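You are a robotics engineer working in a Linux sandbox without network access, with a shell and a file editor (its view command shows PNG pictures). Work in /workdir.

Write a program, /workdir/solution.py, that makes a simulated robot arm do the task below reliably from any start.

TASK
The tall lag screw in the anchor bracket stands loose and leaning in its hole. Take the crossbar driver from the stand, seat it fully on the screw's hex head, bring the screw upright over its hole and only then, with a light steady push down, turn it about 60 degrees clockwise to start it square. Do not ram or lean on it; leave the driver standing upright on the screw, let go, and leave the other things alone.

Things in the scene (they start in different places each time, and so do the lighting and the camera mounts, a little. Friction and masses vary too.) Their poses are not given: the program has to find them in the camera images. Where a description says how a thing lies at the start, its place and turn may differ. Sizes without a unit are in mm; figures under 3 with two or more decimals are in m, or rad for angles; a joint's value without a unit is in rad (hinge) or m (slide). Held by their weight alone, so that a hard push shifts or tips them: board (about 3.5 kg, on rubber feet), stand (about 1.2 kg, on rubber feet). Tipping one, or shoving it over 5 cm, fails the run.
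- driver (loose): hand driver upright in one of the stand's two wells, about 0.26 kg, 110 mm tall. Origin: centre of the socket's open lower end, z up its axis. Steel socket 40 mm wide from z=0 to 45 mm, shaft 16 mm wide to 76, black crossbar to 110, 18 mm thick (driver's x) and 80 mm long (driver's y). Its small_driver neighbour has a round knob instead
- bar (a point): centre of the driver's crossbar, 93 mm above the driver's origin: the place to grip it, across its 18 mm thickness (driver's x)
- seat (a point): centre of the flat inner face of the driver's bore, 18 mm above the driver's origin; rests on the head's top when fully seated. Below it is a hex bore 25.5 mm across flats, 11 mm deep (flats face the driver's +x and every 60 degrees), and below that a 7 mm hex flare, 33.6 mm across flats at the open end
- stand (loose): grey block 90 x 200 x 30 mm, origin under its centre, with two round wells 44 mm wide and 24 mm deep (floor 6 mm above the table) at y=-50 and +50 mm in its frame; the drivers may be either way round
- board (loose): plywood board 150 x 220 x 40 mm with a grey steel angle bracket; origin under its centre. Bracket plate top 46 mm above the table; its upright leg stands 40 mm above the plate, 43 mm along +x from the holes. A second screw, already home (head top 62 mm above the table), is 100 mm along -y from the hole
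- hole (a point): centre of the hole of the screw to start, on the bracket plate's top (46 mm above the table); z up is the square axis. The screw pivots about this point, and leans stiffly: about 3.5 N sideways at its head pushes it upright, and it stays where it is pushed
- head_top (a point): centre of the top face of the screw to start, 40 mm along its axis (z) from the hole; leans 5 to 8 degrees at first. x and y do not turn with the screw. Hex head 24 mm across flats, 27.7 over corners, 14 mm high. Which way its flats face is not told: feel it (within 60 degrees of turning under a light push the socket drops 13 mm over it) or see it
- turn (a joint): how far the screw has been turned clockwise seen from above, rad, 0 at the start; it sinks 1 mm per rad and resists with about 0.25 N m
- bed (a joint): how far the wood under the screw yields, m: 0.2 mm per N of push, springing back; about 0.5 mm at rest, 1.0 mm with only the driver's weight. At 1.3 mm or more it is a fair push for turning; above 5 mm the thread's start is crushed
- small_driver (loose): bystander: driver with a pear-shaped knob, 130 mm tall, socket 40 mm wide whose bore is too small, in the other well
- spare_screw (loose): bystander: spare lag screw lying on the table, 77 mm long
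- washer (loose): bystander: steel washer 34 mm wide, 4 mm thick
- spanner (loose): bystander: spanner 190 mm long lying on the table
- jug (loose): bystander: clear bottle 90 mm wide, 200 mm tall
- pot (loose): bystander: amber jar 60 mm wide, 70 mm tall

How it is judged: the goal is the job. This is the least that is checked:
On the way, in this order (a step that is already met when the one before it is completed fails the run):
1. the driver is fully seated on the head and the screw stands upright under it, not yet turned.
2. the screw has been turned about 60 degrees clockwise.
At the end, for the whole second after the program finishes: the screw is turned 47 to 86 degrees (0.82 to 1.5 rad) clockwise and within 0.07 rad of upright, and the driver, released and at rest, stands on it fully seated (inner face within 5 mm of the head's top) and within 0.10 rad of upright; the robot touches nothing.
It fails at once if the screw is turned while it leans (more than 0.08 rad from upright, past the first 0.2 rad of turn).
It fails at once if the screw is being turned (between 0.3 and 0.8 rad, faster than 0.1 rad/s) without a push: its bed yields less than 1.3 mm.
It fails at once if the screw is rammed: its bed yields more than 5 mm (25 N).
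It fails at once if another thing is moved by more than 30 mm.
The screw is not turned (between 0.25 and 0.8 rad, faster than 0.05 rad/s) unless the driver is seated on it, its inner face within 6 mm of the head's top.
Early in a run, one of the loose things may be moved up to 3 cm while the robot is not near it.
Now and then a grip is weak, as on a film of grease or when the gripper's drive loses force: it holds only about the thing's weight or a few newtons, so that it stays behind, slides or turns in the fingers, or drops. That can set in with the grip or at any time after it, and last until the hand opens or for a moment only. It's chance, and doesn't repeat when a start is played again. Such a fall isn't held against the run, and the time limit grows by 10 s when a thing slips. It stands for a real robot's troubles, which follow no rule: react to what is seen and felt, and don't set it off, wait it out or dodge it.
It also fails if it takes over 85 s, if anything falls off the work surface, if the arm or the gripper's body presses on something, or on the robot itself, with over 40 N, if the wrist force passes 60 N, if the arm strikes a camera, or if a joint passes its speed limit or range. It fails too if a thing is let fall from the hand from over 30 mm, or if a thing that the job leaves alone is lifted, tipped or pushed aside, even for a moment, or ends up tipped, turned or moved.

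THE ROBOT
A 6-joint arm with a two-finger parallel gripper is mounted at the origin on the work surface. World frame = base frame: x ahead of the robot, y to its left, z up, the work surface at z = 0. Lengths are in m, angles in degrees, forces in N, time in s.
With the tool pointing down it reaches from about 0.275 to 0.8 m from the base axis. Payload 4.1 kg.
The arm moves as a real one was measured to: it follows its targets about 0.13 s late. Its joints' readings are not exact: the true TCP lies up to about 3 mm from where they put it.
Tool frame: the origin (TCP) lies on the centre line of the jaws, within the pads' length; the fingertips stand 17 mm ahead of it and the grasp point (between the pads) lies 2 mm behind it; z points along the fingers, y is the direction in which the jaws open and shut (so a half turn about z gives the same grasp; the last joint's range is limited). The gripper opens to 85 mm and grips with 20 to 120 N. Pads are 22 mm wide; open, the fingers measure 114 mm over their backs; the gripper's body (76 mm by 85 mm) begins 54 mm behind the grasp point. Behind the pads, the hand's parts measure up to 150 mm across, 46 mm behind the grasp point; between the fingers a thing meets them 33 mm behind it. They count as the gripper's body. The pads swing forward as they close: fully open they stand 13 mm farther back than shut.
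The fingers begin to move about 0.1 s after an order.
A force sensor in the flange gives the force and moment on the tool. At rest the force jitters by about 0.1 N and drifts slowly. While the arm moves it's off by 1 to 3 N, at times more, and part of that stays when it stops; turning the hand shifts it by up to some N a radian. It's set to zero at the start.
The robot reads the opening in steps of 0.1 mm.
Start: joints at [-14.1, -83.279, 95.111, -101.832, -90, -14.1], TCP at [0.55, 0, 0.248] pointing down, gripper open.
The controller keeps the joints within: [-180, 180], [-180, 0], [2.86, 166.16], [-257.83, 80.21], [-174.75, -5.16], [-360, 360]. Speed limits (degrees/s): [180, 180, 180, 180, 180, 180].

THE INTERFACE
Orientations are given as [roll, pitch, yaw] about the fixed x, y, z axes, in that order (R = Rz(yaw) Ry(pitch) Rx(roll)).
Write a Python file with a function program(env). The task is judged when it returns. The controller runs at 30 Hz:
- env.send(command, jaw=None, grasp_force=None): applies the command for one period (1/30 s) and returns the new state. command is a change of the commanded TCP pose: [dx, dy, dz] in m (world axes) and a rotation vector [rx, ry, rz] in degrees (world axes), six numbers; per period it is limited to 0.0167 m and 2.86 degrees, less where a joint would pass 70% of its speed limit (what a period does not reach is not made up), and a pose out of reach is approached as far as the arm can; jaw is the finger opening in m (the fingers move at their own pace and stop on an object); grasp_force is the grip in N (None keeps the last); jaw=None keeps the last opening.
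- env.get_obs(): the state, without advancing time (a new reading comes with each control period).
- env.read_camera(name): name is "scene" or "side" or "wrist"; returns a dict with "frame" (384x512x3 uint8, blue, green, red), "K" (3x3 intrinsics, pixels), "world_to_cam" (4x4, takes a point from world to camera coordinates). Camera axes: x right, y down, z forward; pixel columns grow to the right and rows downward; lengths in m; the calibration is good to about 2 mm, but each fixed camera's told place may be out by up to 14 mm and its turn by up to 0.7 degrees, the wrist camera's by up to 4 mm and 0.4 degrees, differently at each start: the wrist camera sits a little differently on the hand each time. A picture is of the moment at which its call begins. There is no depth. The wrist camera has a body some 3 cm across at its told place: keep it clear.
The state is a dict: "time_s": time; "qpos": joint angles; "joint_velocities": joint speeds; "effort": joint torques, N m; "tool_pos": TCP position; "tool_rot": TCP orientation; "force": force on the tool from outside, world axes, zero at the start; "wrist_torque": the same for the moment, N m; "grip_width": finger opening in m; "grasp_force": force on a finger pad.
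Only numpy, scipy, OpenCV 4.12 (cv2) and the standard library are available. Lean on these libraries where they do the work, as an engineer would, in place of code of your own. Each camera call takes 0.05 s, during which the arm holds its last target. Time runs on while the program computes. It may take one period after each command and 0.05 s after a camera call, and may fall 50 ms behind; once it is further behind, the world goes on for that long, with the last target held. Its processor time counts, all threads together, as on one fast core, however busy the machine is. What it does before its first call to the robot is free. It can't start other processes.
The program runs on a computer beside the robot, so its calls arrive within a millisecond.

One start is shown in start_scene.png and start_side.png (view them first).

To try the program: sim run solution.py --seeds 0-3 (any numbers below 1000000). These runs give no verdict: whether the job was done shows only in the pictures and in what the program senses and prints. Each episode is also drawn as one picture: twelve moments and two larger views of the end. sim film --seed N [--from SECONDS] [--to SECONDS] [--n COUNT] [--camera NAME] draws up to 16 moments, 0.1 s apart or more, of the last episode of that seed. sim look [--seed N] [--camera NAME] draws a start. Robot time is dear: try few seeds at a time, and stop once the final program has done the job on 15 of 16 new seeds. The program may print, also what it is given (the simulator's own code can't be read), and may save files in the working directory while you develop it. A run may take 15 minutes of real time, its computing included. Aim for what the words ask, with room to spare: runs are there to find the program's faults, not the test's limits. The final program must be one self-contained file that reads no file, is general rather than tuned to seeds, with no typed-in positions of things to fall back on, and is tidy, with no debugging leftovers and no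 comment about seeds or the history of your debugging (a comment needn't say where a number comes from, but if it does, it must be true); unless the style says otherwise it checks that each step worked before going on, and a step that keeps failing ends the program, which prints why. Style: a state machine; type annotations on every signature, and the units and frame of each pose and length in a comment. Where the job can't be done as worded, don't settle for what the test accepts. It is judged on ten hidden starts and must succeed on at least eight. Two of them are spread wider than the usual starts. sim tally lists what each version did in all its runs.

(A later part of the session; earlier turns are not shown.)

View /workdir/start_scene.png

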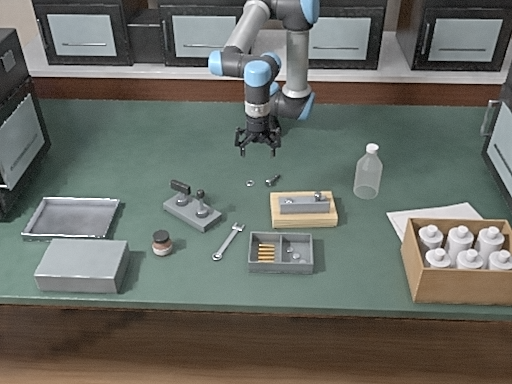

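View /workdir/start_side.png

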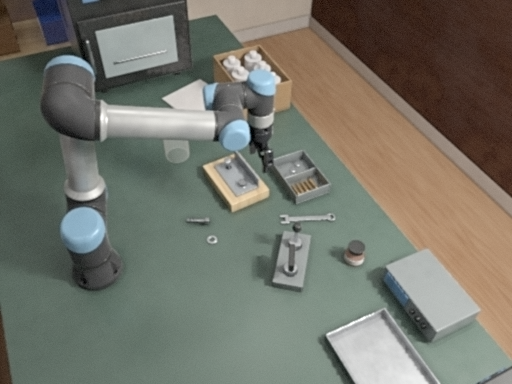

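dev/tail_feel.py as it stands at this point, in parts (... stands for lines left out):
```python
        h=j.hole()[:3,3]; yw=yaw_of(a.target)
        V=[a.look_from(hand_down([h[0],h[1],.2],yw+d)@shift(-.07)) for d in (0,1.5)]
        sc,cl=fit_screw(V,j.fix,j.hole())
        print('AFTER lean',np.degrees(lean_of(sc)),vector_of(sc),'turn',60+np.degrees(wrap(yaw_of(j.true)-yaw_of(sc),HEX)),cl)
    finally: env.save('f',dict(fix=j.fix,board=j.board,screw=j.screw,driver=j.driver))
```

```bash
cd /workdir; cat > solution.py <<'E'
"""Seat the crossbar driver on the leaning lag screw, right the screw and start it square.

The wrist camera measures the board, the screw's head and the crossbar by fitting their edges.
The driver is seated along the screw and swung upright about the hole. It is then let go and
looked at, since a free driver stands along the screw and so shows the lean. Only then is the
screw turned, under a regulated push, and looked at once more.

Units are m, rad, N and s. A pose is a 4x4 matrix that takes points of a thing's frame to the
world (robot base) frame, unless its comment names another frame. Frames:
  hand    the tool frame: z along the fingers, y the direction of the jaws
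  board   origin under its centre, the bracket's leg on its +x side
  hole    the board's axes, at the hole
  screw   origin at the hole, z along the screw's axis, a flat of the head facing +x
  driver  origin at the socket's open end, z up its axis, y along the crossbar
"""
from __future__ import annotations

from dataclasses import dataclass
from enum import Enum, auto
from itertools import product
from typing import Any, Callable, NamedTuple, Sequence

import cv2
import numpy as np
from scipy.optimize import least_squares, minimize
from scipy.spatial.transform import Rotation

Array = np.ndarray
Vector = Sequence[float] | Array

# ---------------------------------------------------------------------------- geometry


def shift(x: float = 0.0, y: float = 0.0, z: float = 0.0) -> Array:
    """Pure translation, m."""
    pose = np.eye(4)
    pose[:3, 3] = x, y, z
    return pose


def spin(x: float = 0.0, y: float = 0.0, z: float = 0.0) -> Array:
    """Pure rotation, from a rotation vector in rad."""
    pose = np.eye(4)
    pose[:3, :3] = cv2.Rodrigues(np.array([x, y, z], float))[0]
    return pose


def pose_of(v: Vector) -> Array:
    """Pose from [x, y, z (m), tilt about x, tilt about y, yaw (rad)]."""
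    return shift(*v[:3]) @ spin(v[3], v[4]) @ spin(z=v[5])


def yaw_of(pose: Array) -> float:
    """Heading of a pose's x axis, rad."""
    return float(np.arctan2(pose[1, 0], pose[0, 0]))


def lean_of(pose: Array) -> float:
    """Angle between a pose's z axis and that of the frame it is given in, rad."""
    return float(np.arccos(np.clip(pose[2, 2], -1, 1)))


def tilt_of(axis: Array) -> Array:
    """Rotation vector (rad) that takes the z axis to a direction near it."""
    return np.cross([0, 0, 1], axis / np.linalg.norm(axis))


def wrap(angle: float, period: float = 2 * np.pi) -> float:
    """The equivalent angle nearest to zero, rad."""
    return (angle + period / 2) % period - period / 2


def nearest(pose: Array, rough: Array) -> Array:
    """A pose moved to a rough one's position and yaw, the yaw taken up to a half turn."""
    return shift(*(rough - pose)[:3, 3]) @ pose @ spin(z=wrap(yaw_of(rough) - yaw_of(pose), np.pi))


def apply(pose: Array, points: Vector) -> Array:
    """Points (m) of a frame, expressed in the frame its pose is given in."""
    return np.asarray(points, float) @ pose[:3, :3].T + pose[:3, 3]


def box(low: Vector, high: Vector) -> Array:
    """The eight corners of an axis-aligned box, m."""
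    return np.array(list(product(*zip(low, high))))


def hand_down(position: Vector, yaw: float, slant: float = 0.0) -> Array:
    """Hand pose at a position (m, world), pointing down but for its body's slant toward yaw (rad)."""
    return shift(*position) @ spin(z=yaw) @ spin(y=slant) @ spin(x=np.pi)


# ---------------------------------------------------------------------------- the things

BOARD_SIZE = (0.150, 0.220)         # m, board x and y
BOARD_TOP = 0.040                   # m, board z
PLATE_SIZE = (0.090, 0.170)         # m, board x and y
HOLE = (0.0, 0.050, 0.046)          # m, board frame
LEG_X = 0.0465                      # m, board x of a line inside the bracket's leg
STAND_SIZE = (0.090, 0.200)         # m, the stand's x and y
STAND_TOP = 0.030                   # m, world z
WELL_Y = 0.050                      # m, the stand's y
WELL_FLOOR = 0.006                  # m, world z
HEAD_TOP = 0.040                    # m, screw z
HEAD_RADIUS = 0.01385               # m, from the screw's axis to a corner of the head
HEX = np.pi / 3                     # rad, symmetry of the head and the bore
SEAT = 0.018                        # m, driver z of the bore's inner face
BAR_Z = 0.093                       # m, driver z of the crossbar's centre
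BAR_TOP = 0.110                     # m, driver z
BAR_SIZE = (0.0174, 0.0794)         # m, driver x and y of the crossbar's top, inside its rounding
GIVE = 0.0002                       # m/N, the bed's yield
SINK = 0.001                        # m/rad, the screw's lead
SAME = np.eye(4)                    # the pose that changes nothing
SEATED = shift(z=HEAD_TOP - SEAT)   # seated driver's pose in the screw frame
# Hand pose in the driver frame, with the grasp point at the crossbar's centre.
GRIP = shift(z=BAR_Z - 0.002) @ spin(z=np.pi / 2) @ spin(x=np.pi)

# ---------------------------------------------------------------------------- pictures


@dataclass
class View:
    """One picture and where it was taken from."""
    frame: Array        # blue, green, red
    K: Array            # intrinsics, pixels
    camera: Array       # camera pose as told
    clear: Array        # 1 where the hand does not block the picture

    def matrix(self, fix: Array = SAME) -> Array:
        """3x4 world-to-pixel projection; fix is the true camera's pose in the told one's frame."""
        return self.K @ np.linalg.inv(self.camera @ fix)[:3]


def project(matrix: Array, points: Vector) -> Array:
    """Pixels of points (m) under a 3x4 projection."""
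    q = np.asarray(points, float) @ matrix[:, :3].T + matrix[:, 3]
    return q[..., :2] / q[..., 2:]


def sample(image: Array, pixels: Array) -> Array:
    """Image values at an (n, m, 2) array of pixels; zero outside the picture."""
    return cv2.remap(image, pixels.astype(np.float32), None, cv2.INTER_LINEAR)


def hand_mask(shape: tuple[int, ...], matrix: Array, opening: float) -> Array:
    """1 where the gripper does not block the wrist picture; matrix projects hand-frame points."""
    # Boxes around the body, the pads and the links; m, hand frame.
    tip = 0.017 - 0.013 * (opening / 0.085) ** 2
    parts = [box((-0.04, -0.08, -0.09), (0.03, 0.08, -0.078))]
    for side in (-1, 1):
        inner = side * (opening / 2 - 0.003)
        parts.append(box((-0.014, inner, -0.04), (0.014, inner + side * 0.018, tip)))
        parts.append(box((-0.02, inner, -0.07), (0.02, inner + side * 0.06, tip - 0.036)))
    mask = np.ones(shape[:2], np.float32)
    for part in parts:
        cv2.fillConvexPoly(mask, cv2.convexHull(project(matrix, part).astype(np.int32)), 0)
    return mask


def woodness(frame: Array) -> Array:
    """0..1: how much each pixel looks like plywood."""
    b, g, r = cv2.split(frame.astype(np.float32))
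    total = b + g + r + 30
    return np.clip(((r - b) / total - 0.02) / 0.04, 0, 1) * np.clip((r - g) / total / 0.015 + 1, 0, 1)


def greyness(frame: Array) -> Array:
    """0..1: how much each pixel is neither wood nor mat, whose excess of green survives glare."""
    b, g, r = cv2.split(cv2.GaussianBlur(frame, (3, 3), 0).astype(np.float32))
    excess = 2 * g - r - b
    mat = np.float32(np.median(np.r_[excess[(excess > 10) & (g > r)], 25]))
    return np.clip((0.75 - excess / mat) / 0.45, 0, 1) * (1 - woodness(frame))


def darkness(frame: Array) -> Array:
    """Minus the logarithm of each pixel's brightness."""
    return -np.log(cv2.cvtColor(frame, cv2.COLOR_BGR2GRAY).astype(np.float32) + 40)


def warmth(frame: Array) -> Array:
    """Red minus blue, which sets plywood off from the mat."""
    return (frame[..., 2].astype(np.float32) - frame[..., 0]) / 100


# ---------------------------------------------------------------------------- rough search


@dataclass
class Grid:
    """A square, top-down map of part of the table."""
    centre: Vector      # m, world x and y
    reach: float        # m, from the centre to each side
    cell: float         # m

    def places(self) -> Array:
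        """World x and y (m) of every cell, by row and column."""
        steps = np.arange(round(2 * self.reach / self.cell)) * self.cell - self.reach
        return np.dstack(np.meshgrid(steps + self.centre[0], steps + self.centre[1]))

    def warp(self, image: Array, matrix: Array, height: float) -> Array:
        """The picture as it falls on the level plane at a height (m, world z)."""
        x, y = np.subtract(self.centre[:2], self.reach)
        plane = np.array([[self.cell, 0, x], [0, self.cell, y], [0, 0, height], [0, 0, 1]])
        size = round(2 * self.reach / self.cell)
        return cv2.warpPerspective(image, matrix @ plane, (size, size), borderMode=cv2.BORDER_REPLICATE,
                                   flags=cv2.INTER_LINEAR | cv2.WARP_INVERSE_MAP)

    def mean(self, layer: Array, size: Vector, yaw: float, at: Vector = (0, 0)) -> Array:
        """Each cell's mean over a rectangle; its size and offset (m) are in axes turned by yaw."""
        n = int((np.hypot(*size) / 2 + np.hypot(*at)) / self.cell) + 1
        y, x = np.mgrid[-n:n + 1, -n:n + 1] * self.cell
        u = x * np.cos(yaw) + y * np.sin(yaw) - at[0]
        v = y * np.cos(yaw) - x * np.sin(yaw) - at[1]
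        kernel = (np.clip((size[0] / 2 - abs(u)) / self.cell + 0.5, 0, 1)
                  * np.clip((size[1] / 2 - abs(v)) / self.cell + 0.5, 0, 1))
        return cv2.filter2D(layer, -1, (kernel / kernel.sum()).astype(np.float32))

    def band(self, layer: Array, outer: Vector, inner: Vector, yaw: float) -> Array:
        """Each cell's mean over the band between two rectangles (sizes in m)."""
        big, small = float(np.prod(outer)), float(np.prod(inner))
        return (big * self.mean(layer, outer, yaw) - small * self.mean(layer, inner, yaw)) / (big - small)

    def peaks(self, scores: Array, yaws: Array, count: int = 1) -> list[Array]:
        """Poses on the table of the best separate peaks in a stack of score maps, one per yaw."""
        apart = 0.13        # m
        best, places, found = scores.max(0), self.places(), []
        for _ in range(count):
            row, col = np.unravel_index(best.argmax(), best.shape)
            found.append(shift(*places[row, col]) @ spin(z=yaws[scores[:, row, col].argmax()]))
            best[np.linalg.norm(places - places[row, col], axis=2) < apart] = -np.inf
        return found


def board_score(grid: Grid, wood: Array, yaw: float) -> Array:
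    """Match of a map of woodness to a wooden rim around a steel plate."""
    around = np.add(BOARD_SIZE, 0.05)       # m, board x and y
    return (grid.band(wood, BOARD_SIZE, PLATE_SIZE, yaw) - grid.band(wood, around, BOARD_SIZE, yaw)
            - 0.3 * grid.mean(wood, PLATE_SIZE, yaw))


def stand_score(grid: Grid, grey: Array, wood: Array, handles: Array, yaw: float) -> Array:
    """Match of the maps to a grey block on bare mat with a dark handle over each well."""
    around, handle = np.add(STAND_SIZE, 0.06), (0.01, 0.01)     # m, the stand's x and y
    both = np.minimum(*(grid.mean(handles, handle, yaw, (0, y)) for y in (-WELL_Y, WELL_Y)))
    return grid.mean(grey, STAND_SIZE, yaw) - grid.band(grey + wood, around, STAND_SIZE, yaw) + 0.5 * both


def likely_places(views: list[View]) -> tuple[list[Array], list[Array]]:
    """Likely poses of the board and of the stand, best first, from the fixed cameras."""
    grid = Grid((0.35, 0.0), 0.56, 0.008)   # m, world: all that the arm reaches ahead of it
    handle_z = 0.105                        # m, world z
    yaws = np.radians(np.arange(-90, 90, 15))
    slack = np.ones((3, 3))                 # cells, by which the fixed cameras may disagree
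    board = stand = 0.0
    for view in views:
        value = view.frame.max(2)
        spots = np.clip((0.9 - value / (cv2.medianBlur(value, 31) + 1.0)) / 0.35, 0, 1).astype(np.float32)
        handles = cv2.dilate(grid.warp(cv2.blur(spots, (5, 5)), view.matrix(), handle_z), slack)
        grey = grid.warp(greyness(view.frame), view.matrix(), STAND_TOP)
        wood = grid.warp(woodness(view.frame), view.matrix(), BOARD_TOP)
        boards = [board_score(grid, wood, yaw) for yaw in yaws]
        stands = [stand_score(grid, grey, wood, handles, yaw) for yaw in yaws]
        board = board + np.array([cv2.blur(cv2.dilate(s, slack), (3, 3)) for s in boards])
        stand = stand + np.array([cv2.blur(cv2.dilate(s, slack), (3, 3)) for s in stands])
    radius = np.linalg.norm(grid.places(), axis=2)      # m, from the base's axis
    beyond = np.where((radius > 0.28) & (radius < 0.84) & (grid.places()[..., 0] > 0.1), 0, 10)
    return grid.peaks(board - beyond, yaws, 3), grid.peaks(stand - beyond, yaws, 3)


def spot_board(view: View, fix: Array, near: Vector) -> Array:
    """Rough board pose, up to a half turn, around a place (m, world) in a wrist picture."""
    grid = Grid(near, 0.20, 0.004)          # m
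    yaws = np.radians(np.arange(-90, 90, 5))
    wood = grid.warp(woodness(view.frame), view.matrix(fix), BOARD_TOP)
    return grid.peaks(np.array([board_score(grid, wood, yaw) for yaw in yaws]), yaws)[0]


def spot_driver(view: View, fix: Array, near: Vector, reach: float) -> tuple[Array, float]:
    """Rough pose of a driver standing within reach (m) of a place (m, world), and its score (to 3).

    The crossbar is told by its four edges, since glare can make its top as bright as the stand.
    """
    grid = Grid(near, reach + 0.045, 0.0015)            # m
    (thick, long), line, core = BAR_SIZE, 0.003, (0.008, 0.07)      # m, driver x and y
    yaws = np.radians(np.arange(-90, 90, 6))
    images = cv2.GaussianBlur(darkness(view.frame), (0, 0), 1), greyness(view.frame), view.clear
    dark, grey, clear = (grid.warp(image, view.matrix(fix), near[2] + BAR_TOP) for image in images)
    gy, gx = np.gradient(dark) * clear
    scores = []
    for yaw in yaws:
        across = np.tanh(abs(gx * np.cos(yaw) + gy * np.sin(yaw)) / 0.05)
        along = np.tanh(abs(gy * np.cos(yaw) - gx * np.sin(yaw)) / 0.05)
        sides = [grid.mean(across - 0.5 * along, (line, long), yaw, (s * thick / 2, 0)) for s in (-1, 1)]
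        ends = [grid.mean(along - 0.5 * across, (thick, line), yaw, (0, s * long / 2)) for s in (-1, 1)]
        scores.append(2 * np.minimum(*sides) + (sum(ends) + grid.mean(grey - across, core, yaw)) / 2)
    within = np.array(scores) - 10 * (np.linalg.norm(grid.places() - near[:2], axis=2) > reach)
    return shift(z=near[2]) @ grid.peaks(within, yaws)[0], float(within.max())


def spot_fallen(view: View, fix: Array, near: Vector, reach: float) -> Array | None:
    """Pose on the table under the socket of a driver lying on the mat, x toward its crossbar."""
    grid = Grid(near, reach, 0.003)         # m
    axis_z = 0.018                          # m, world z
    yaws = np.radians(np.arange(-180, 180, 7.5))
    grey, wood = (grid.warp(image * view.clear, view.matrix(fix), axis_z)
                  for image in (greyness(view.frame), woodness(view.frame)))
    # Rectangles as (size, centre); m, in the frame of the pose returned.
    # Only a strip of the socket counts as solid, since its flanks mirror the mat.
    solid = [((0.040, 0.016), (0, 0)), ((0.030, 0.010), (0.038, 0)), ((0.030, 0.074), (0.070, 0))]
    bare = [((0.012, 0.040), (-0.031, 0)), ((0.012, 0.070), (0.096, 0))]
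    for side in (-1, 1):
        bare += [((0.040, 0.014), (0, side * 0.030)), ((0.022, 0.022), (0.038, side * 0.024)),
                 ((0.030, 0.012), (0.070, side * 0.048))]
    scores = np.array([np.min([grid.mean(grey, size, yaw, at) for size, at in solid], 0)
                       - np.mean([grid.mean(grey + wood, size, yaw, at) for size, at in bare], 0)
                       for yaw in yaws])
    return grid.peaks(scores, yaws)[0] if scores.max() > 0.62 else None


# ---------------------------------------------------------------------------- edge fitting


class Outline(NamedTuple):
    """Points along a thing's edges, which run anticlockwise around it seen from above."""
    points: Array       # m, the thing's frame
    along: Array        # unit directions, the thing's frame


class Fit(NamedTuple):
    """A thing's fitted pose, and the share of its outline found in the worst picture."""
    pose: Array
    share: float


def outline_of(edges: Sequence[tuple[Array, Array]], step: float, fewest: int) -> Outline:
    """Points about a step (m) apart along edges, clear of their ends; at least `fewest` on each."""
    points, along = [np.empty((0, 3))], [np.empty((0, 3))]
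    for start, end in edges:
        length = np.linalg.norm(end - start)
        inner = np.linspace(start, end, max(round(length / step), fewest) + 2)[1:-1]
        points.append(inner)
        along.append(np.tile((end - start) / length, (len(inner), 1)))
    return Outline(np.vstack(points), np.vstack(along))


def top_outline(matrix: Array, size: Vector, height: float, step: float) -> Outline:
    """The edges of a block's top whose side faces are hidden; lengths in m, in the block's frame."""
    eye = np.linalg.solve(matrix[:, :3], -matrix[:, 3])
    corners = np.c_[np.array([[1, -1], [1, 1], [-1, 1], [-1, -1]]) * size / 2, np.full(4, height)]
    edges = zip(corners, np.roll(corners, -1, 0))
    return outline_of([(a, b) for a, b in edges if np.cross(b - a, eye - a)[2] > 0], step, 14)


def board_outline(matrix: Array) -> Outline:
    """The board's top edges, a point every 6 mm; matrix projects board points."""
    return top_outline(matrix, BOARD_SIZE, BOARD_TOP, 0.006)


def bar_outline(matrix: Array) -> Outline:
    """The crossbar's top edges, a point every 2.5 mm or less; matrix projects driver points."""
    return top_outline(matrix, BAR_SIZE, BAR_TOP, 0.0025)


def normals(matrix: Array, outline: Outline) -> tuple[Array, Array]:
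    """An outline's pixels and the outward unit normals there."""
    pixels = project(matrix, outline.points)
    along = project(matrix, outline.points + 1e-4 * outline.along) - pixels
    return pixels, along[..., ::-1] * [-1, 1] / np.linalg.norm(along, axis=-1, keepdims=True)


def find_edges(image: Array, pixels: Array, outward: Array, span: float) -> tuple[Array, Array]:
    """Offsets (pixels) and strengths of the steepest outward fall within a span along normals."""
    steps = np.arange(-span - 1, span + 1.01, 0.5)
    profile = sample(image, pixels[:, None] + steps[:, None] * outward[:, None])
    fall = profile[:, :-2] - profile[:, 2:]
    k = fall[:, 1:-1].argmax(1) + 1
    left, peak, right = (fall[np.arange(len(k)), k + d] for d in (-1, 0, 1))
    between = np.clip(0.5 * (right - left) / np.maximum(2 * peak - left - right, 1e-6), -1, 1)
    return steps[k + 1] + 0.5 * between, peak


def fit_outline(views: list[View], channel: Callable[[Array], Array], shape: Callable[[Array], Outline],
                matrix: Callable[[Array, View], Array], spread: Vector, spans: Vector) -> tuple[Array, float]:
    """Fit parameters so that a shape's outline lies on the edges in several pictures.

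    matrix(parameters, view) projects the shape's points; spread is how far each parameter may
    be from zero; spans are the shrinking search distances in pixels. Also returns the share
    of the outline that was found, in the picture in which that share is least.
    """
    images = [cv2.GaussianBlur(channel(view.frame), (0, 0), 0.8) for view in views]
    scaled = np.zeros(len(spread))
    matches: list[tuple[View, Array, Array, Array, int]] = []

    def misses(x: Array) -> list[Array]:
        return [np.sum((project(matrix(x * spread, view), points) - found) * outward, 1)
                for view, points, found, outward, _ in matches]

    def residuals(x: Array) -> Array:
        return np.concatenate([*misses(x), 0.5 * x])

    for span in spans:
        matches.clear()
        for view, image in zip(views, images):
            now = matrix(scaled * spread, view)
            outline = shape(now)
            if len(outline.points) == 0:
                return np.zeros(len(spread)), 0.0
            pixels, outward = normals(now, outline)
            offset, strength = find_edges(image, pixels, outward, span)
            ends = pixels[:, None] + np.array([-span - 2, span + 2])[:, None] * outward[:, None]
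            seen = sample(view.clear, ends).min(1) > 0.99
            good = seen & (strength > 0.015)
            matches.append((view, outline.points[good], (pixels + offset[:, None] * outward)[good],
                            outward[good], max(int(seen.sum()), 20)))
        scaled = least_squares(residuals, scaled, loss="soft_l1", f_scale=max(0.3, span / 10), max_nfev=6).x
    share = min(np.sum(abs(miss) < 1.2) / match[4] for miss, match in zip(misses(scaled), matches))
    return scaled * spread, float(share)


def fit_level(views: list[View], fix: Array, guess: Array, channel: Callable[[Array], Array],
              shape: Callable[[Array], Outline], spread: Vector, spans: Vector) -> Fit:
    """Fit a pose that keeps the tilt of a guess; spread is for [x, y, z (m), yaw] in its frame."""
    def moved(p: Array) -> Array:
        return guess @ shift(*p[:3]) @ spin(z=p[3])

    def matrix(p: Array, view: View) -> Array:
        return view.matrix(fix) @ moved(p)

    p, share = fit_outline(views, channel, shape, matrix, spread, spans)
    return Fit(moved(p), share)


def fit_board(view: View, fix: Array, guess: Array) -> Fit:
    """The board's pose, from a guess good to about a centimetre."""
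    return fit_level([view], fix, guess, warmth, board_outline, [0.02, 0.02, 0.002, 0.1], [14, 6, 3])


def fit_driver(views: list[View], fix: Array, guess: Array) -> Fit:
    """A standing driver's pose, from a guess good to about 5 mm."""
    return fit_level(views, fix, guess, darkness, bar_outline, [0.01, 0.01, 0.001, 0.1], [10, 6, 3, 2])


def face_leg(view: View, fix: Array, board: Array) -> Array:
    """Of a board pose and its half turn, the one that has the bracket's leg on its +x side."""
    # Lines inside the leg and on the bare wood opposite; m, board frame.
    lines = [[(x, y, BOARD_TOP + 0.003) for y in np.linspace(-0.07, 0.07, 30)] for x in (LEG_X, -LEG_X)]
    ahead, behind = sample(woodness(view.frame), project(view.matrix(fix) @ board, lines)).mean(1)
    return board if ahead <= behind else board @ spin(z=np.pi)


def calibrate(views: list[View], guess: Array) -> tuple[Fit, Array]:
    """The board's pose and the wrist camera's fix together, from views at several hand yaws."""
    level = shift(*guess[:2, 3]) @ spin(z=yaw_of(guess))

    def matrix(p: Array, view: View) -> Array:
        return view.matrix(pose_of(p[6:])) @ level @ pose_of(p[:6])

    # m and rad, as for pose_of: the board in its own frame, then the camera in its told frame.
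    spread = [0.02, 0.02, 0.002, 0.003, 0.003, 0.1, 0.003, 0.003, 0.003, 0.005, 0.005, 0.005]
    p, share = fit_outline(views, warmth, board_outline, matrix, spread, [14, 5, 2.5])
    return Fit(level @ pose_of(p[:6]), share), pose_of(p[6:])


def fit_screw(views: list[View], fix: Array, hole: Array) -> Fit:
    """The screw's pose in the hole frame; its share is how clearly the head's rim was seen."""
    angles = HEX * (np.arange(7) + 0.5)
    corners = np.c_[HEAD_RADIUS * np.cos(angles), HEAD_RADIUS * np.sin(angles), np.full(7, HEAD_TOP)]
    rim = outline_of(list(zip(corners, corners[1:])), HEAD_RADIUS, 6)
    images = [cv2.GaussianBlur(darkness(view.frame), (0, 0), 0.7) for view in views]

    def clarity(tries: Array) -> Array:
        """0..1 for each row of [tilt about x, tilt about y, yaw]; a rim may be lighter or darker."""
        turns = Rotation.from_rotvec(tries * [1, 1, 0]) * Rotation.from_rotvec(tries * [0, 0, 1])
        rims = Outline(*(part @ turns.inv().as_matrix() for part in rim))
        total = 0.0
        for view, image in zip(views, images):
            pixels, outward = normals(view.matrix(fix) @ hole, rims)
            inside, on, outside = (sample(image, pixels + d * outward) for d in (-1.5, 0, 1.5))
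            sides = [(a - b).reshape(len(tries), 6, -1).mean(2) for a, b in ((inside, on), (on, outside))]
            total = total + np.tanh((abs(sides[0]) + abs(sides[1])) / 0.15).mean(1)
        return total / len(views)

    def cost(p: Array) -> float:
        return -float(clarity(p[None])[0])

    tilts = [t for t in product(np.arange(-0.2, 0.201, 0.025), repeat=2) if np.hypot(*t) < 0.21]
    tries = np.array([(*tilt, yaw) for tilt in tilts for yaw in np.arange(0, HEX, HEX / 10)])
    start = tries[clarity(tries).argmax()]
    simplex = start + np.vstack([np.diag([0.015, 0.015, 0.06]), np.zeros(3)])
    best = minimize(cost, start, method="Nelder-Mead", options={"initial_simplex": simplex, "maxfev": 50})
    return Fit(pose_of([0, 0, 0, *best.x]), -float(best.fun))


# ---------------------------------------------------------------------------- the arm

PERIOD = 1 / 30                 # s
SPEED = 0.35                    # m/s, peak, in free air
SPIN_SPEED = 1.35               # rad/s, peak, in free air
MOST_WOUND = 4.4                # rad, of the hand's yaw from straight ahead
OPEN = 0.085                    # m, jaw opening
GRIP_FORCE = 110.0              # N
BAR_GRIP = (0.014, 0.021)       # m, jaw openings at which the crossbar lies flat between the pads
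SOCKET_GRIP = (0.033, 0.044)    # m, the same for the socket


class Arm:
    """Smooth moves, force readings and pictures on top of the controller."""

    def __init__(self, env: Any) -> None:
        self.env = env
        self.state = env.get_obs()
        self.target = self.pose()       # commanded hand pose
        self.zero = np.zeros(6)         # N and N m, world axes: the reading that counts as no load

    def pose(self) -> Array:
        """The hand's pose as the joints read it."""
        pose = shift(*self.state["tool_pos"])
        pose[:3, :3] = Rotation.from_euler("xyz", self.state["tool_rot"], degrees=True).as_matrix()
        return pose

    def load(self) -> Array:
        """Force (N) and moment (N m) on the hand since the last tare, world axes."""
        return np.r_[self.state["force"], self.state["wrist_torque"]] - self.zero

    def holding(self, openings: Vector = BAR_GRIP) -> bool:
        """Whether the fingers stand within a range of openings (m)."""
        return bool(openings[0] < self.state["grip_width"] < openings[1])

    def firm(self) -> bool:
        """Whether the pads press on the crossbar as hard as they should."""
        return self.holding() and self.state["grasp_force"] > 0.6 * GRIP_FORCE

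    def step(self, target: Array, jaw: float | None = None) -> None:
        """Command a hand pose, and a jaw opening (m), for one period."""
        turn = Rotation.from_matrix(target[:3, :3] @ self.target[:3, :3].T).as_rotvec(degrees=True)
        command = np.r_[target[:3, 3] - self.target[:3, 3], turn]
        self.state = self.env.send(command, jaw=jaw, grasp_force=GRIP_FORCE)
        self.target = target

    def hold(self, seconds: float) -> Array:
        """Stay put; returns the mean load."""
        loads = []
        for _ in range(round(seconds / PERIOD)):
            self.step(self.target)
            loads.append(self.load())
        return np.mean(loads, 0)

    def tare(self) -> None:
        """Take the present load as zero."""
        self.zero = self.zero + self.hold(0.2)

    def path(self, goal: Array, speed: float = SPEED) -> list[Array]:
        """Hand poses, one per period, easing along a line to a goal at a peak speed (m/s)."""
        start = self.target
        travel = goal[:3, 3] - start[:3, 3]
        turn = Rotation.from_matrix(goal[:3, :3] @ start[:3, :3].T).as_rotvec()
        wound = np.radians(self.state["qpos"][0] - self.state["qpos"][5])
        if abs(turn[2]) > 1 and abs(wound + turn[2]) > MOST_WOUND:
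            turn *= 1 - 2 * np.pi / np.linalg.norm(turn)        # the long way round
        distance = np.linalg.norm(travel)
        gentle = max(np.sqrt(distance), 0.1)                    # s, bounds the acceleration
        seconds = np.pi / 2 * max(distance / speed, np.linalg.norm(turn) / SPIN_SPEED, gentle)
        poses = []
        for s in 0.5 - 0.5 * np.cos(np.linspace(0, np.pi, int(seconds / PERIOD) + 2)[1:]):
            pose = spin(*(s * turn)) @ start
            pose[:3, 3] = start[:3, 3] + s * travel
            poses.append(pose)
        return poses

    def move(self, goal: Array, speed: float = SPEED, jaw: float | None = None) -> None:
        """Ease along a line to a hand pose; peak speed in m/s, jaw opening in m."""
        for pose in self.path(goal, speed):
            self.step(pose, jaw)

    def rise(self, height: float) -> None:
        """Go straight up to a height (m, world z) if more than 5 mm below it."""
        if self.target[2, 3] < height - 0.005:
            self.move(shift(z=height - self.target[2, 3]) @ self.target)

    def probe(self, goal: Array, speed: float, limit: float) -> bool:
        """Ease toward a hand pose (m/s); stops, and is true, if an upward force passes a limit (N)."""
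        self.tare()
        for pose in self.path(goal, speed):
            self.step(pose)
            if self.load()[2] > limit:
                self.step(self.pose())
                return True
        return False

    def settle(self) -> None:
        """In free air: come to rest, and make up a miss of over 1 mm or 0.01 rad."""
        self.hold(0.3)
        goal = self.target
        miss = abs(goal - self.pose())
        if miss[:3, 3].max() > 0.001 or miss[:3, :3].max() > 0.01:
            self.hold(0.3)
            self.target = self.pose()
            self.move(goal, 0.1)
            self.hold(0.5)
            self.target = self.pose()

    def close(self) -> None:
        """Close the fingers until they move less than 0.3 mm in 0.1 s."""
        self.step(self.target, jaw=0.0)
        self.hold(0.2)
        for _ in range(15):
            before = self.state["grip_width"]
            self.hold(0.1)
            if abs(self.state["grip_width"] - before) < 0.0003:
                break

    def let_go(self) -> None:
        """Open the fingers and draw them back."""
        self.step(self.target, jaw=OPEN)
        self.hold(0.4)
        self.move(self.target @ shift(z=-0.06), 0.2)        # m, hand z

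    def look(self, name: str = "wrist") -> View:
        """Take a picture."""
        self.state = self.env.get_obs()
        shot = self.env.read_camera(name)
        frame, K, to_camera = shot["frame"], np.asarray(shot["K"]), np.asarray(shot["world_to_cam"])
        clear = np.ones(frame.shape[:2], np.float32)
        if name == "wrist":
            clear = hand_mask(frame.shape, K @ (to_camera @ self.pose())[:3], self.state["grip_width"])
        return View(frame, K, np.linalg.inv(to_camera), clear)

    def look_from(self, hand: Array) -> View:
        """Take a wrist picture from a hand pose."""
        self.move(hand)
        self.settle()
        return self.look()


class Press:
    """Light contact through the held driver: the hand gives way to the forces on the socket."""

    LEVER = 0.25        # m, hand z from the force sensor to the socket
    SIDE_GAIN = 0.0004  # m/s per N
    PUSH_GAIN = 0.0005  # m/s per N
    PUSH_SPEEDS = (-0.01, 0.004)    # m/s, down the driver's axis

    def __init__(self, arm: Arm, side_limit: float) -> None:
        """Start from the present hand pose; it may give up to side_limit (m, world x and y)."""
        self.arm, self.side_limit = arm, side_limit
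        self.start = arm.target @ np.linalg.inv(GRIP)       # driver pose at the start
        self.side = np.zeros(2)                             # m, world x and y, given so far
        self.depth = 0.0                                    # m, advanced down the driver's axis

    def push(self) -> float:
        """The force along the driver's axis, N."""
        return float(self.arm.load()[:3] @ -self.arm.target[:3, 2])

    def twist(self) -> float:
        """The moment that resists a clockwise turn, N m."""
        return float(self.arm.load()[3:] @ -self.arm.target[:3, 2])

    def step(self, push: float, motion: Array = SAME, feed: float = 0.0) -> None:
        """Hold a push (N) for one period, with the driver displaced by a pose in its starting frame.

        feed (m/s) is an advance made whatever the force. The side force is taken from the
        moment, which drifts far less than the force reading does.
        """
        mx, my, _ = self.arm.load()[3:]
        self.side += self.SIDE_GAIN * PERIOD * np.array([-my, mx]) / self.LEVER
        self.side = self.side.clip(-self.side_limit, self.side_limit)
        self.depth += PERIOD * (feed + np.clip(self.PUSH_GAIN * (push - self.push()), *self.PUSH_SPEEDS))
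        self.arm.step(shift(*self.side) @ self.start @ motion @ shift(z=-self.depth) @ GRIP)

    def advance(self, push: float, speed: float, most: float, motion: Array = SAME) -> bool:
        """Go down at a speed (m/s) to contact and build up a push (N), at most `most` m deep."""
        while self.push() < 0.9 * push:
            if self.depth > most or not self.arm.holding():
                return False
            if self.push() < 0.45 * push:
                self.step(self.push(), motion, speed)
            else:
                self.step(push, motion)
        return True


# ---------------------------------------------------------------------------- the job

CLEAR_Z = 0.26                  # m, world z of the hand at which it clears the bottle
CARRY_Z = 0.150                 # m, world z of the socket at which it clears the small driver
HOVER = SEAT + 0.028            # m, screw z above seated; room for a driver that has slid down
SEAT_PUSH = 7.5                 # N
LIGHT_PUSH = 4.5                # N, while feeling for the flats and while righting
TURN_PUSH = 8.0                 # N, on top of the driver's weight
SLACK = 0.032                   # rad, by which the screw lags the hand when swung upright
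PLAY = 0.27                     # rad, by which the driver can turn on a still head
BITE = 0.09                     # N m, at which the bore's flats bear on the head
TURN = np.radians(60)           # rad, clockwise
TURN_SPEED = 0.08               # rad/s; slow, so that a lost push is caught within about a degree
UPRIGHT = 0.03                  # rad, the most lean at which the screw is turned
UPRIGHT_AFTER = 0.045           # rad, the most lean it is left with
SLANT = np.radians(25)          # rad, of the hand toward the crossbar when it takes a fallen driver
TRIES = 5                       # failures of one state that end the job


class State(Enum):
    """The steps of the job, and those that only follow a setback."""
    SURVEY = auto()
    FIND_BOARD = auto()
    MEASURE_SCREW = auto()
    FIND_DRIVER = auto()
    PICK = auto()
    CARRY = auto()
    SEAT = auto()
    RIGHT = auto()
    INSPECT = auto()
    REGRIP = auto()
    TURN = auto()
    DONE = auto()

    FEEL = auto()
    SET_DOWN = auto()
    SEARCH = auto()
    STAND_UP = auto()


class StepFailed(Exception):
    """A step's check failed; the job goes on from the given state."""

    def __init__(self, reason: str, resume: State) -> None:
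        super().__init__(reason)
        self.resume = resume


class Job:
    """The state machine: one method per state, which returns the next state."""

    def __init__(self, env: Any) -> None:
        self.arm = Arm(env)
        self.failures = dict.fromkeys(State, 0)
        self.boards: list[Array] = []       # m, world: where to look for the board, in turn
        self.drivers: list[Array] = []      # m, world: where to look for the driver's origin, in turn
        self.fix = SAME                     # true wrist camera pose in the told one's frame
        self.eye = np.zeros(3)              # m, true wrist camera position in the hand frame
        self.board = SAME                   # board pose
        self.screw = SAME                   # screw pose at the start, in the hole frame
        self.driver = SAME                  # driver pose when last known, or where to set it down
        self.handled = False                # whether the hand has been at the driver
        self.unturned: float | None = None  # rad, world yaw of the seated driver before the turn
        self.turned = 0.0                   # rad, clockwise turn of the screw so far

    def run(self) -> None:
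        """Step through the states until the job is done or a step keeps failing."""
        state = State.SURVEY
        while state is not State.DONE:
            try:
                state = getattr(self, state.name.lower())()
            except StepFailed as failure:
                self.say(f"{state.name} failed: {failure}")
                self.failures[state] += 1
                if self.failures[state] >= TRIES:
                    self.say(f"giving up: {state.name} keeps failing")
                    return
                state = failure.resume
        self.say("done")

    # ------------------------------------------------------------------------ shared moves and checks

    def say(self, text: str) -> None:
        """Print a line with the time."""
        print(f"{self.arm.state['time_s']:5.1f} s  {text}")

    def hole(self) -> Array:
        """The hole's pose."""
        return self.board @ shift(*HOLE)

    def held(self) -> Array:
        """The held driver's commanded pose."""
        return self.arm.target @ np.linalg.inv(GRIP)

    def seat_pose(self) -> Array:
        """The driver's pose when seated on the leaning screw, at the yaw nearest its present one."""
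        seated = self.hole() @ self.screw @ SEATED
        return seated @ spin(z=HEX * round(wrap(yaw_of(self.held()) - yaw_of(seated)) / HEX))

    def plate_pose(self) -> Array:
        """The driver's pose, at its present yaw, when standing on the plate between the screws."""
        return self.board @ shift(z=HOLE[2]) @ spin(z=yaw_of(self.held()) - yaw_of(self.board))

    def look_over(self, place: Vector, height: float = CLEAR_Z) -> View:
        """A picture from a height above a place (m, world); each setback changes the side."""
        self.arm.rise(CLEAR_Z)
        yaw = (0.0, 0.9, -0.9)[sum(self.failures.values()) % 3]
        spot = np.asarray(place[:2]) - 0.04 * np.array([np.cos(yaw), np.sin(yaw)])     # m, world
        spot *= np.clip(np.linalg.norm(spot), 0.30, 0.74) / np.linalg.norm(spot)        # within reach
        return self.arm.look_from(hand_down([*spot, height], yaw))

    def follow_board(self, view: View) -> None:
        """Update the board's pose if a wrist picture shows that the hole has moved over 2 mm."""
        fit = fit_board(view, self.fix, self.board)
        if fit.share < 0.8:
            fit = fit_board(view, self.fix, nearest(self.board, spot_board(view, self.fix, self.board[:3, 3])))
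        if fit.share > 0.7 and np.linalg.norm((apply(fit.pose, HOLE) - apply(self.board, HOLE))[:2]) > 0.002:
            self.board = fit.pose

    def measure_driver(self, guess: Array) -> Array | None:
        """The pose of a driver standing near a guessed pose, from two pictures; ends above it."""
        over = apply(guess, [0, 0, BAR_TOP + 0.045])        # m, world: fingers clear of the crossbar
        above = hand_down(over, yaw_of(guess @ GRIP)) @ shift(y=-self.eye[1])
        views = [self.arm.look_from(above @ shift(x=-0.8 * self.eye[0])), self.arm.look_from(above)]
        self.follow_board(views[0])
        rough, score = spot_driver(views[0], self.fix, over - [0, 0, BAR_TOP + 0.045], 0.04)
        top = shift(z=BAR_TOP)                              # the crossbar's top in the driver frame
        fit = fit_driver(views, self.fix, nearest(guess @ top, rough @ top) @ np.linalg.inv(top))
        return fit.pose if score + fit.share > 2.4 else None

    def grasp(self, resume: State) -> None:
        """Come down around the crossbar and close on it."""
        arm, self.handled = self.arm, True
        arm.move(self.driver @ shift(z=0.04) @ GRIP, jaw=0.05)      # m, driver z and opening
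        if arm.probe(self.driver @ GRIP, 0.08, 6):
            arm.let_go()
            raise StepFailed("the fingers met something", resume)
        arm.hold(0.1)
        arm.tare()
        arm.close()
        if not arm.firm():
            arm.let_go()
            raise StepFailed("no firm grip on the crossbar", resume)

    def leave_on_screw(self) -> State:
        """Let go of the driver, which should now stand on the screw."""
        self.driver = shift(*(self.hole() - self.held())[:3, 3]) @ self.held() @ SEATED
        self.arm.let_go()
        return State.INSPECT

    # ------------------------------------------------------------------------ the job's states

    def survey(self) -> State:
        """Find the board and the stand roughly with the fixed cameras."""
        boards, stands = likely_places([self.arm.look("scene"), self.arm.look("side")])
        self.boards = [boards[k][:3, 3] for k in (0, 0, 1, 2)]
        self.drivers = [apply(stands[k], [0, 0, WELL_FLOOR]) for k in (0, 0, 1, 2)]
        return State.FIND_BOARD

    def find_board(self) -> State:
        """Confirm the board from above and tell which end holds the tall screw."""
        view = self.look_over(self.boards[0])
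        fit = fit_board(view, self.fix, spot_board(view, self.fix, self.boards[0]))
        if fit.share < 0.6:
            self.boards.append(self.boards.pop(0))
            raise StepFailed("no board here", State.FIND_BOARD)
        self.board, self.boards = face_leg(view, self.fix, fit.pose), [fit.pose[:3, 3]]
        return State.MEASURE_SCREW

    def measure_screw(self) -> State:
        """Swing the camera around the screw: this gives its own mount, the hole and the head."""
        arm, high, low = self.arm, 0.225, 0.16      # m, world z of the hand
        self.follow_board(arm.look_from(hand_down([*self.hole()[:2, 3], high], 0.0)))
        views = [arm.look_from(hand_down([*self.hole()[:2, 3], low], yaw)) for yaw in (1.3, 0.0, -1.3)]
        self.follow_board(views[1])
        board, fix = calibrate(views, self.board)
        if board.share < 0.7 or np.linalg.norm(fix[:3, 3]) > 0.009:     # m, more than a mount is out
            raise StepFailed("the pictures of the board disagree", State.FIND_BOARD)
        self.board, self.fix = board.pose, fix
        self.eye = (np.linalg.inv(arm.pose()) @ views[-1].camera @ fix)[:3, 3]
        self.screw, clarity = fit_screw(views, fix, self.hole())
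        if clarity < 0.45:
            raise StepFailed("the screw's head is not seen over the hole", State.FIND_BOARD)
        self.say(f"the screw leans {np.degrees(lean_of(self.screw)):.1f} degrees")
        return State.FIND_DRIVER

    def find_driver(self) -> State:
        """Tell the crossbar driver from its neighbour and measure it from close by."""
        place = self.drivers[0]
        guess, score = spot_driver(self.look_over(place), self.fix, place, 0.12)    # m, reach
        if (guess @ GRIP)[:2, 0] @ guess[:2, 3] < 0:        # keep the camera on the far side
            guess = guess @ spin(z=np.pi)
        driver = self.measure_driver(guess) if score > 1.6 else None
        if driver is None or abs(driver[2, 3] - place[2]) > 0.013:      # m, world z
            self.drivers.append(self.drivers.pop(0))
            raise StepFailed("no driver stands here", State.SEARCH if self.handled else State.FIND_DRIVER)
        self.driver, self.drivers = driver, [driver[:3, 3]]
        return State.PICK

    def pick(self) -> State:
        """Take the driver, feel that its weight comes along, and lift it."""
        arm = self.arm
        self.grasp(State.FIND_DRIVER)
        arm.move(shift(z=0.012) @ arm.target, 0.08)         # m, world z
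        arm.hold(0.1)
        if arm.hold(0.15)[2] > -1.0 or not arm.firm():
            raise StepFailed("the driver does not come along", State.SET_DOWN)
        for pose in arm.path(shift(z=CARRY_Z - self.held()[2, 3]) @ arm.target):
            arm.step(pose)
            if not arm.firm():
                raise StepFailed("the grip has gone weak", State.SET_DOWN)
        return State.CARRY

    def carry(self) -> State:
        """Bring the driver over the screw, on its axis."""
        arm, firm = self.arm, True
        hover = self.seat_pose() @ shift(z=HOVER)
        for pose in arm.path(shift(*hover[:2, 3], CARRY_Z) @ spin(z=yaw_of(hover)) @ GRIP, 0.4):
            arm.step(pose)
            firm &= arm.firm()
            if arm.state["grip_width"] < BAR_GRIP[0]:
                self.driver = self.held()
                raise StepFailed("the driver has fallen", State.SEARCH)
        if not firm:
            self.driver = self.plate_pose()
            raise StepFailed("the grip has gone weak", State.SET_DOWN)
        self.follow_board(arm.look_from(hover @ GRIP))
        return State.SEAT

    def seat(self) -> State:
        """Lower the socket over the head until it rests there with a light push."""
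        arm = self.arm
        hover = self.seat_pose() @ shift(z=HOVER)
        if not np.allclose(hover, self.held(), atol=0.001):     # the board has moved
            arm.move(hover @ GRIP, 0.1)
            arm.hold(0.2)
        arm.tare()
        press = Press(arm, 0.004)
        if not press.advance(SEAT_PUSH, 0.015, HOVER + 0.010) or not arm.firm():
            raise StepFailed("the driver slides in the fingers", self.leave_on_screw())
        arm.hold(0.2)
        if press.depth < HOVER - 0.001:                         # m, screw z
            raise StepFailed("the socket stops short", State.FEEL)
        return State.RIGHT

    def right(self) -> State:
        """Swing the driver upright about the hole, and past it by as much as the screw lags."""
        to_hole = np.linalg.inv(self.held()) @ self.hole()      # hole pose in the driver frame
        tilt = tilt_of(to_hole[2, :3])                          # rad, hole frame
        beyond = 1 + SLACK / max(float(np.linalg.norm(tilt)), UPRIGHT)
        ease = 0.5 - 0.5 * np.cos(np.linspace(0, np.pi, 40))
        press = Press(self.arm, 0.0)
        for s in np.r_[beyond * ease, np.full(6, beyond), np.linspace(beyond, 1, 10), np.ones(4)]:
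            press.step(LIGHT_PUSH, to_hole @ spin(*(-s * tilt)) @ np.linalg.inv(to_hole))
            if not self.arm.firm():
                raise StepFailed("the grip has gone weak", self.leave_on_screw())
        return self.leave_on_screw()

    def inspect(self) -> State:
        """Look at the free driver: it stands along the screw, so it shows seating, lean and turn."""
        driver = self.measure_driver(self.driver)
        if driver is None:
            raise StepFailed("the driver is not seen on the screw", State.SEARCH)
        hole = self.hole()
        top = apply(np.linalg.inv(hole) @ driver, [0, 0, BAR_TOP])      # m, hole frame
        origin = float(np.linalg.norm(top)) - BAR_TOP                   # m, screw z of the driver
        gap = origin - SEATED[2, 3] + SINK * self.turned                # m, screw z above seated
        axis = spin(*tilt_of(top))                                      # the screw's tilt, hole frame
        if not -0.012 < gap < 0.022 or lean_of(axis) > 0.25:
            raise StepFailed("the driver does not stand on the screw", State.SEARCH)
        self.driver = hole @ axis @ spin(z=yaw_of(driver) - yaw_of(hole)) @ shift(z=origin)
        if gap > 0.003:
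            self.grasp(State.INSPECT)
            raise StepFailed(f"the driver stands {gap * 1000:.0f} mm high on the head", State.FEEL)
        if self.unturned is None:
            self.unturned = yaw_of(driver)
        seen = wrap(self.unturned - yaw_of(driver))
        self.turned = float(np.clip(self.turned, seen - PLAY, seen + PLAY))
        self.say(f"seated, leaning {np.degrees(lean_of(axis)):.1f} degrees, "
                 f"turned {np.degrees(self.turned):.0f} degrees")
        finished = self.turned > 0.9 * TURN
        if lean_of(axis) > (UPRIGHT_AFTER if finished else UPRIGHT):
            raise StepFailed("the screw still leans", State.REGRIP)
        return State.DONE if finished else State.REGRIP

    def regrip(self) -> State:
        """Take hold of the driver as it stands on the screw."""
        self.grasp(State.INSPECT)
        return State.RIGHT if lean_of(np.linalg.inv(self.hole()) @ self.driver) > UPRIGHT else State.TURN

    def turn(self) -> State:
        """Push down lightly and turn clockwise, counting from where the flats begin to bear."""
        arm = self.arm
        press = Press(arm, 0.002)
        if not press.advance(TURN_PUSH, 0.005, 0.006):
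            raise StepFailed("the push does not build up", self.leave_on_screw())
        before, idle, push, angle = self.turned, press.twist(), TURN_PUSH, 0.0
        bite: float | None = None       # rad, world yaw of the hand when the flats began to bear
        while self.turned < TURN:
            angle += TURN_SPEED * PERIOD
            press.step(TURN_PUSH, spin(z=-angle), SINK * TURN_SPEED)
            push += 0.6 * (press.push() - push)
            if bite is None and press.twist() - idle > BITE:
                bite = yaw_of(arm.pose())
            if bite is not None:
                self.turned = before + wrap(bite - yaw_of(arm.pose()))
            faults = {"the grip has gone weak": not arm.firm(),
                      "the push is lost": push < TURN_PUSH / 2,
                      "the screw binds": press.twist() > 1.0,
                      "the socket does not bite": bite is None and angle > 1.5 * PLAY}
            for reason, found in faults.items():
                if found:
                    arm.step(arm.target @ spin(z=-0.04), jaw=OPEN)      # rad, hand z: take the load off
                    raise StepFailed(reason, self.leave_on_screw())
        # Back into the middle of the play, so that the driver does not spring round when let go.
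        for back in np.r_[np.zeros(6), np.linspace(0, 0.4 * PLAY, 15), np.full(4, 0.4 * PLAY)]:
            press.step(TURN_PUSH if arm.firm() else press.push(), spin(z=back - angle))
        arm.move(arm.target @ shift(z=-GIVE * TURN_PUSH))
        return self.leave_on_screw()

    # ------------------------------------------------------------------------ states after a setback

    def feel(self) -> State:
        """Turn back under a light push until the socket drops over the head or its flats bear."""
        arm, angle = self.arm, 0.0
        press = Press(arm, 0.004)
        while press.depth < 0.004 and press.twist() > -1.3 * BITE:      # m, driver z
            resting = press.push() > LIGHT_PUSH / 2
            angle += 0.2 * PERIOD * resting
            press.step(LIGHT_PUSH, spin(z=angle), 0.0 if resting else 0.004)
            if not arm.firm():
                raise StepFailed("the grip has gone weak", self.leave_on_screw())
            if angle > 1.2 * HEX:
                arm.move(arm.target @ shift(z=-0.035))                  # m, hand z: off the head
                self.driver = self.plate_pose()
                raise StepFailed("the socket does not find the head", State.SET_DOWN)
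        if not press.advance(SEAT_PUSH, 0.012, 0.022, spin(z=angle)):
            raise StepFailed("the driver slides in the fingers", self.leave_on_screw())
        return State.RIGHT

    def set_down(self) -> State:
        """Stand a slipping driver back where it was, or on the bracket's plate, to grip it afresh."""
        arm, place = self.arm, self.driver
        height = self.held()[2, 3] - place[2, 3]            # m, world z above the place
        if arm.holding():
            arm.move(shift(z=height) @ place @ GRIP)
            arm.move(shift(z=min(height, HOVER - SEAT)) @ place @ GRIP)
        if arm.holding():
            arm.probe(shift(z=-0.002) @ place @ GRIP, 0.018, 3.5)       # m, world z
        arm.let_go()
        self.drivers = [place[:3, 3]]
        return State.FIND_DRIVER

    def search(self) -> State:
        """Find out where a driver that has left the hand is: on the screw, lying or standing."""
        self.arm.step(self.arm.target, jaw=OPEN)
        place, seated = self.driver[:3, 3], apply(self.hole(), SEATED[:3, 3])      # m, world
        if np.linalg.norm((place - seated)[:2]) < 0.07:
            rough, score = spot_driver(self.look_over(seated), self.fix, seated, 0.025)
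            if score > 1.75:
                self.driver = nearest(self.driver, rough)
                return State.INSPECT
        view = self.look_over(place, CLEAR_Z + 0.1)         # m, world z: a wider view
        fallen = spot_fallen(view, self.fix, place, 0.3)    # m, reach
        if fallen is not None:
            self.driver = fallen
            return State.STAND_UP
        levels = (WELL_FLOOR / 2, STAND_TOP, HOLE[2])       # m, world z of what it may stand on
        spots = [spot_driver(view, self.fix, np.r_[place[:2], z], 0.12) for z in levels]
        self.drivers = [spots[int(np.argmax([score for _, score in spots]))][0][:3, 3]]
        return State.FIND_DRIVER

    def stand_up(self) -> State:
        """Take a fallen driver by its socket, tip it upright and stand it where it lay."""
        arm, place = self.arm, self.driver[:3, 3]
        fallen = spot_fallen(self.look_over(place), self.fix, place, 0.16)      # m, reach
        if fallen is None:
            raise StepFailed("no driver lies here", State.SEARCH)
        x, y, _ = apply(fallen, [0.004, 0, 0])              # m, world: the socket's round part
        high, near, low = 0.17, 0.075, 0.022                # m, world z of the hand
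        # The driver is tipped with the hand's body away from the base, where the wrist has room.
        heading, inward, tipped = yaw_of(fallen), float(np.arctan2(-y, -x)), SLANT - np.pi / 2
        arm.move(hand_down([x, y, high + 0.03], heading, SLANT), jaw=0.065)
        arm.move(hand_down([x, y, near], heading, SLANT))
        if not arm.probe(hand_down([x, y, low], heading, SLANT), 0.05, 6):
            arm.close()
        if arm.holding(SOCKET_GRIP):
            for yaw, slant in ((heading, SLANT), (inward, SLANT), (inward, tipped)):
                arm.move(hand_down([x, y, high], yaw, slant))
            arm.move(hand_down([x, y, low + 0.018], inward, tipped))
            arm.hold(0.2)
            arm.probe(hand_down([x, y, low - 0.004], inward, tipped), 0.015, 3.5)
        stood = arm.holding(SOCKET_GRIP)
        arm.let_go()
        arm.rise(CLEAR_Z - 0.06)
        arm.move(hand_down([x, y, CLEAR_Z], yaw_of(arm.target)))
        if not stood:
            raise StepFailed("the socket is not in the hand", State.SEARCH)
        self.drivers = [np.array([x, y, 0.0])]
        return State.FIND_DRIVER


def program(env: Any) -> None:
    """Do the job."""
    Job(env).run()
E
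cat > dev/tail_check.py <<'E'

_sd=spot_driver; _fd=fit_driver
def spot_driver(*a):
    r=_sd(*a); print('      spot',round(r[1],2),end=' '); return r
def fit_driver(*a):
    r=_fd(*a); print('share',round(r[1],2),'z',round(r[0][2,3],4)); return r
def after(j):
    a=j.arm
    j.grasp(State.DONE); a.move(shift(z=.04)@a.target,.03); a.rise(.25)
    h=j.hole()[:3,3]; yw=yaw_of(a.target)
    V=[a.look_from(hand_down([h[0],h[1],.215],yw+d)@shift(-.07)) for d in (0,1.2)]
    sc,cl=fit_screw(V,j.fix,j.hole())
    print('AFTER lean',np.degrees(lean_of(sc)),'turn',60+np.degrees(wrap(yaw_of(getattr(j,'true',j.screw))-yaw_of(sc),HEX)),cl)
E
cat > dev/tail_feel.py <<'E'

class J(Job):
    def measure_screw(s):
        r=super().measure_screw(); s.true=s.screw; s.screw=s.screw@spin(z=np.radians(-22)); return r
def program(env):
    env=Rec(env); j=J(env)
    try: j.run(); after(j)
    finally: env.save('f',dict(fix=j.fix,board=j.board,screw=j.screw,driver=j.driver))
E
cat > dev/tail_after.py <<'E'

def program(env):
    env=Rec(env); j=Job(env)
    try: j.run(); after(j)
    finally: env.save('r',dict(fix=j.fix,board=j.board,screw=j.screw,driver=j.driver))
E
sed -i 's/s.let_go()/a.let_go()/' dev/tail_fall.py
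for t in feel fall after; do cat solution.py dev/rec.py dev/tail_check.py dev/tail_$t.py > dev/run_$t.py; done
sim run dev/run_feel.py --seeds 12; sim run dev/run_fall.py --seeds 13,17; sim run dev/run_after.py --seeds 18,19,20
```

```text
seed 12: ran (59.54 s, 1.43 s of it while the program computed)
  peaks (forces smoothed over 0.04 s; joint_speed as a share of its limit): {'wrist_N': 8.28, 'joint_speed': 0.54}
  printed:
      8.5 s  the screw leans 6.9 degrees
          spot 2.2       spot 2.2 share 0.81 z 0.0048
     23.0 s  SEAT failed: the socket stops short
          spot 2.17 share 0.98 z 0.0647
     30.0 s  seated, leaning 1.4 degrees, turned 0 degrees
          spot 2.4 share 1.0 z 0.065
     51.0 s  seated, leaning 1.2 degrees, turned 60 degrees
     51.0 s  done
    AFTER lean 1.7705013096931046 turn 50.018138789634584 0.7790558338165283
    saved 40fc96
seed 12 drawn, picture: /workdir/pics/film_42_12.png
1 run
seed 13: stopped at 85.00 s: out of time (85.0 s, 3.42 s of it while the program computed)
  peaks (forces smoothed over 0.04 s; joint_speed as a share of its limit): {'wrist_N': 8.55, 'joint_speed': 0.68}
  printed:
      8.6 s  the screw leans 5.7 degrees
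          spot 2.31       spot 2.11 share 0.95 z 0.0053
    topple at [0.55  0.065] 0.090725 0.9621449830378728 -1
     20.9 s  CARRY failed: toppled
          spot 2.12       spot 2.29 share 0.91 z -0.0002
          spot 2.06 share 0.95 z 0.0656
     60.6 s  seated, leaning 1.9 degrees, turned 0 degrees
     60.6 s  INSPECT failed: the screw still leans
          spot 2.12 share 0.96 z 0.0664
     67.2 s  seated, leaning 0.8 degrees, turned 0 degrees
    saved 6f78a7
seed 17: ran (85.03 s, 3.49 s of it while the program computed)
  peaks (forces smoothed over 0.04 s; joint_speed as a share of its limit): {'wrist_N': 8.79, 'joint_speed': 0.69}
  printed:
      8.2 s  the screw leans 7.4 degrees
          spot 2.25       spot 2.2 share 0.88 z 0.0051
    topple at [ 0.48  -0.115] 0.090093 0.8565569304751923 -1
     23.2 s  CARRY failed: toppled
          spot 2.15       spot 2.25 share 0.79 z -0.0015
          spot 2.25 share 1.0 z 0.0655
     62.0 s  seated, leaning 0.8 degrees, turned 0 degrees
          spot 2.05 share 0.93 z 0.0652
     83.5 s  seated, leaning 1.2 degrees, turned 60 degrees
     83.5 s  done
    saved b27a11
seed 13 drawn, picture: /workdir/pics/film_44_13.png
seed 17 drawn, picture: /workdir/pics/film_44_17.png
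2 run
seed 18: ran (59.68 s, 1.56 s of it while the program computed)
  peaks (forces smoothed over 0.04 s; joint_speed as a share of its limit): {'wrist_N': 9.0, 'joint_speed': 0.53}
  printed:
      8.2 s  the screw leans 6.1 degrees
          spot 2.38       spot 2.23 share 0.97 z 0.0054
          spot 2.31 share 1.0 z 0.0662
     29.2 s  seated, leaning 1.3 degrees, turned 0 degrees
          spot 2.2 share 0.97 z 0.066
     51.1 s  seated, leaning 1.2 degrees, turned 60 degrees
     51.1 s  done
    AFTER lean 1.2067422666470478 turn 54.56955818699193 0.8379654288291931
    saved ce7a59
seed 19: ran (58.43 s, 1.41 s of it while the program computed)
  peaks (forces smoothed over 0.04 s; joint_speed as a share of its limit): {'wrist_N': 8.46, 'joint_speed': 0.56}
  printed:
      8.7 s  the screw leans 5.9 degrees
          spot 2.2       spot 2.32 share 0.98 z 0.0043
          spot 2.28 share 0.99 z 0.0652
     28.9 s  seated, leaning 0.4 degrees, turned 0 degrees
          spot 2.08 share 0.99 z 0.0651
     49.9 s  seated, leaning 0.7 degrees, turned 60 degrees
     49.9 s  done
    AFTER lean 0.21598192561233787 turn 45.10748177778075 0.7472571134567261
    saved 59cf7f
seed 20: ran (63.99 s, 1.71 s of it while the program computed)
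  peaks (forces smoothed over 0.04 s; joint_speed as a share of its limit): {'wrist_N': 8.23, 'joint_speed': 0.55}
  printed:
      8.1 s  the screw leans 7.0 degrees
          spot 2.17       spot 2.04 share 0.97 z 0.0052
          spot 1.95 share 0.99 z 0.0653
     27.3 s  seated, leaning 1.9 degrees, turned 0 degrees
     27.3 s  INSPECT failed: the screw still leans
          spot 2.0 share 1.0 z 0.0653
     33.9 s  seated, leaning 1.0 degrees, turned 0 degrees
          spot 2.08 share 0.98 z 0.0652
     55.5 s  seated, leaning 1.2 degrees, turned 60 degrees
     55.5 s  done
    AFTER lean 0.6390209503986904 turn 55.16626073877884 0.8438222408294678
    saved 5f1de3
seed 18 drawn, picture: /workdir/pics/film_47_18.png
seed 19 drawn, picture: /workdir/pics/film_47_19.png
seed 20 drawn, picture: /workdir/pics/film_47_20.png
3 run
```

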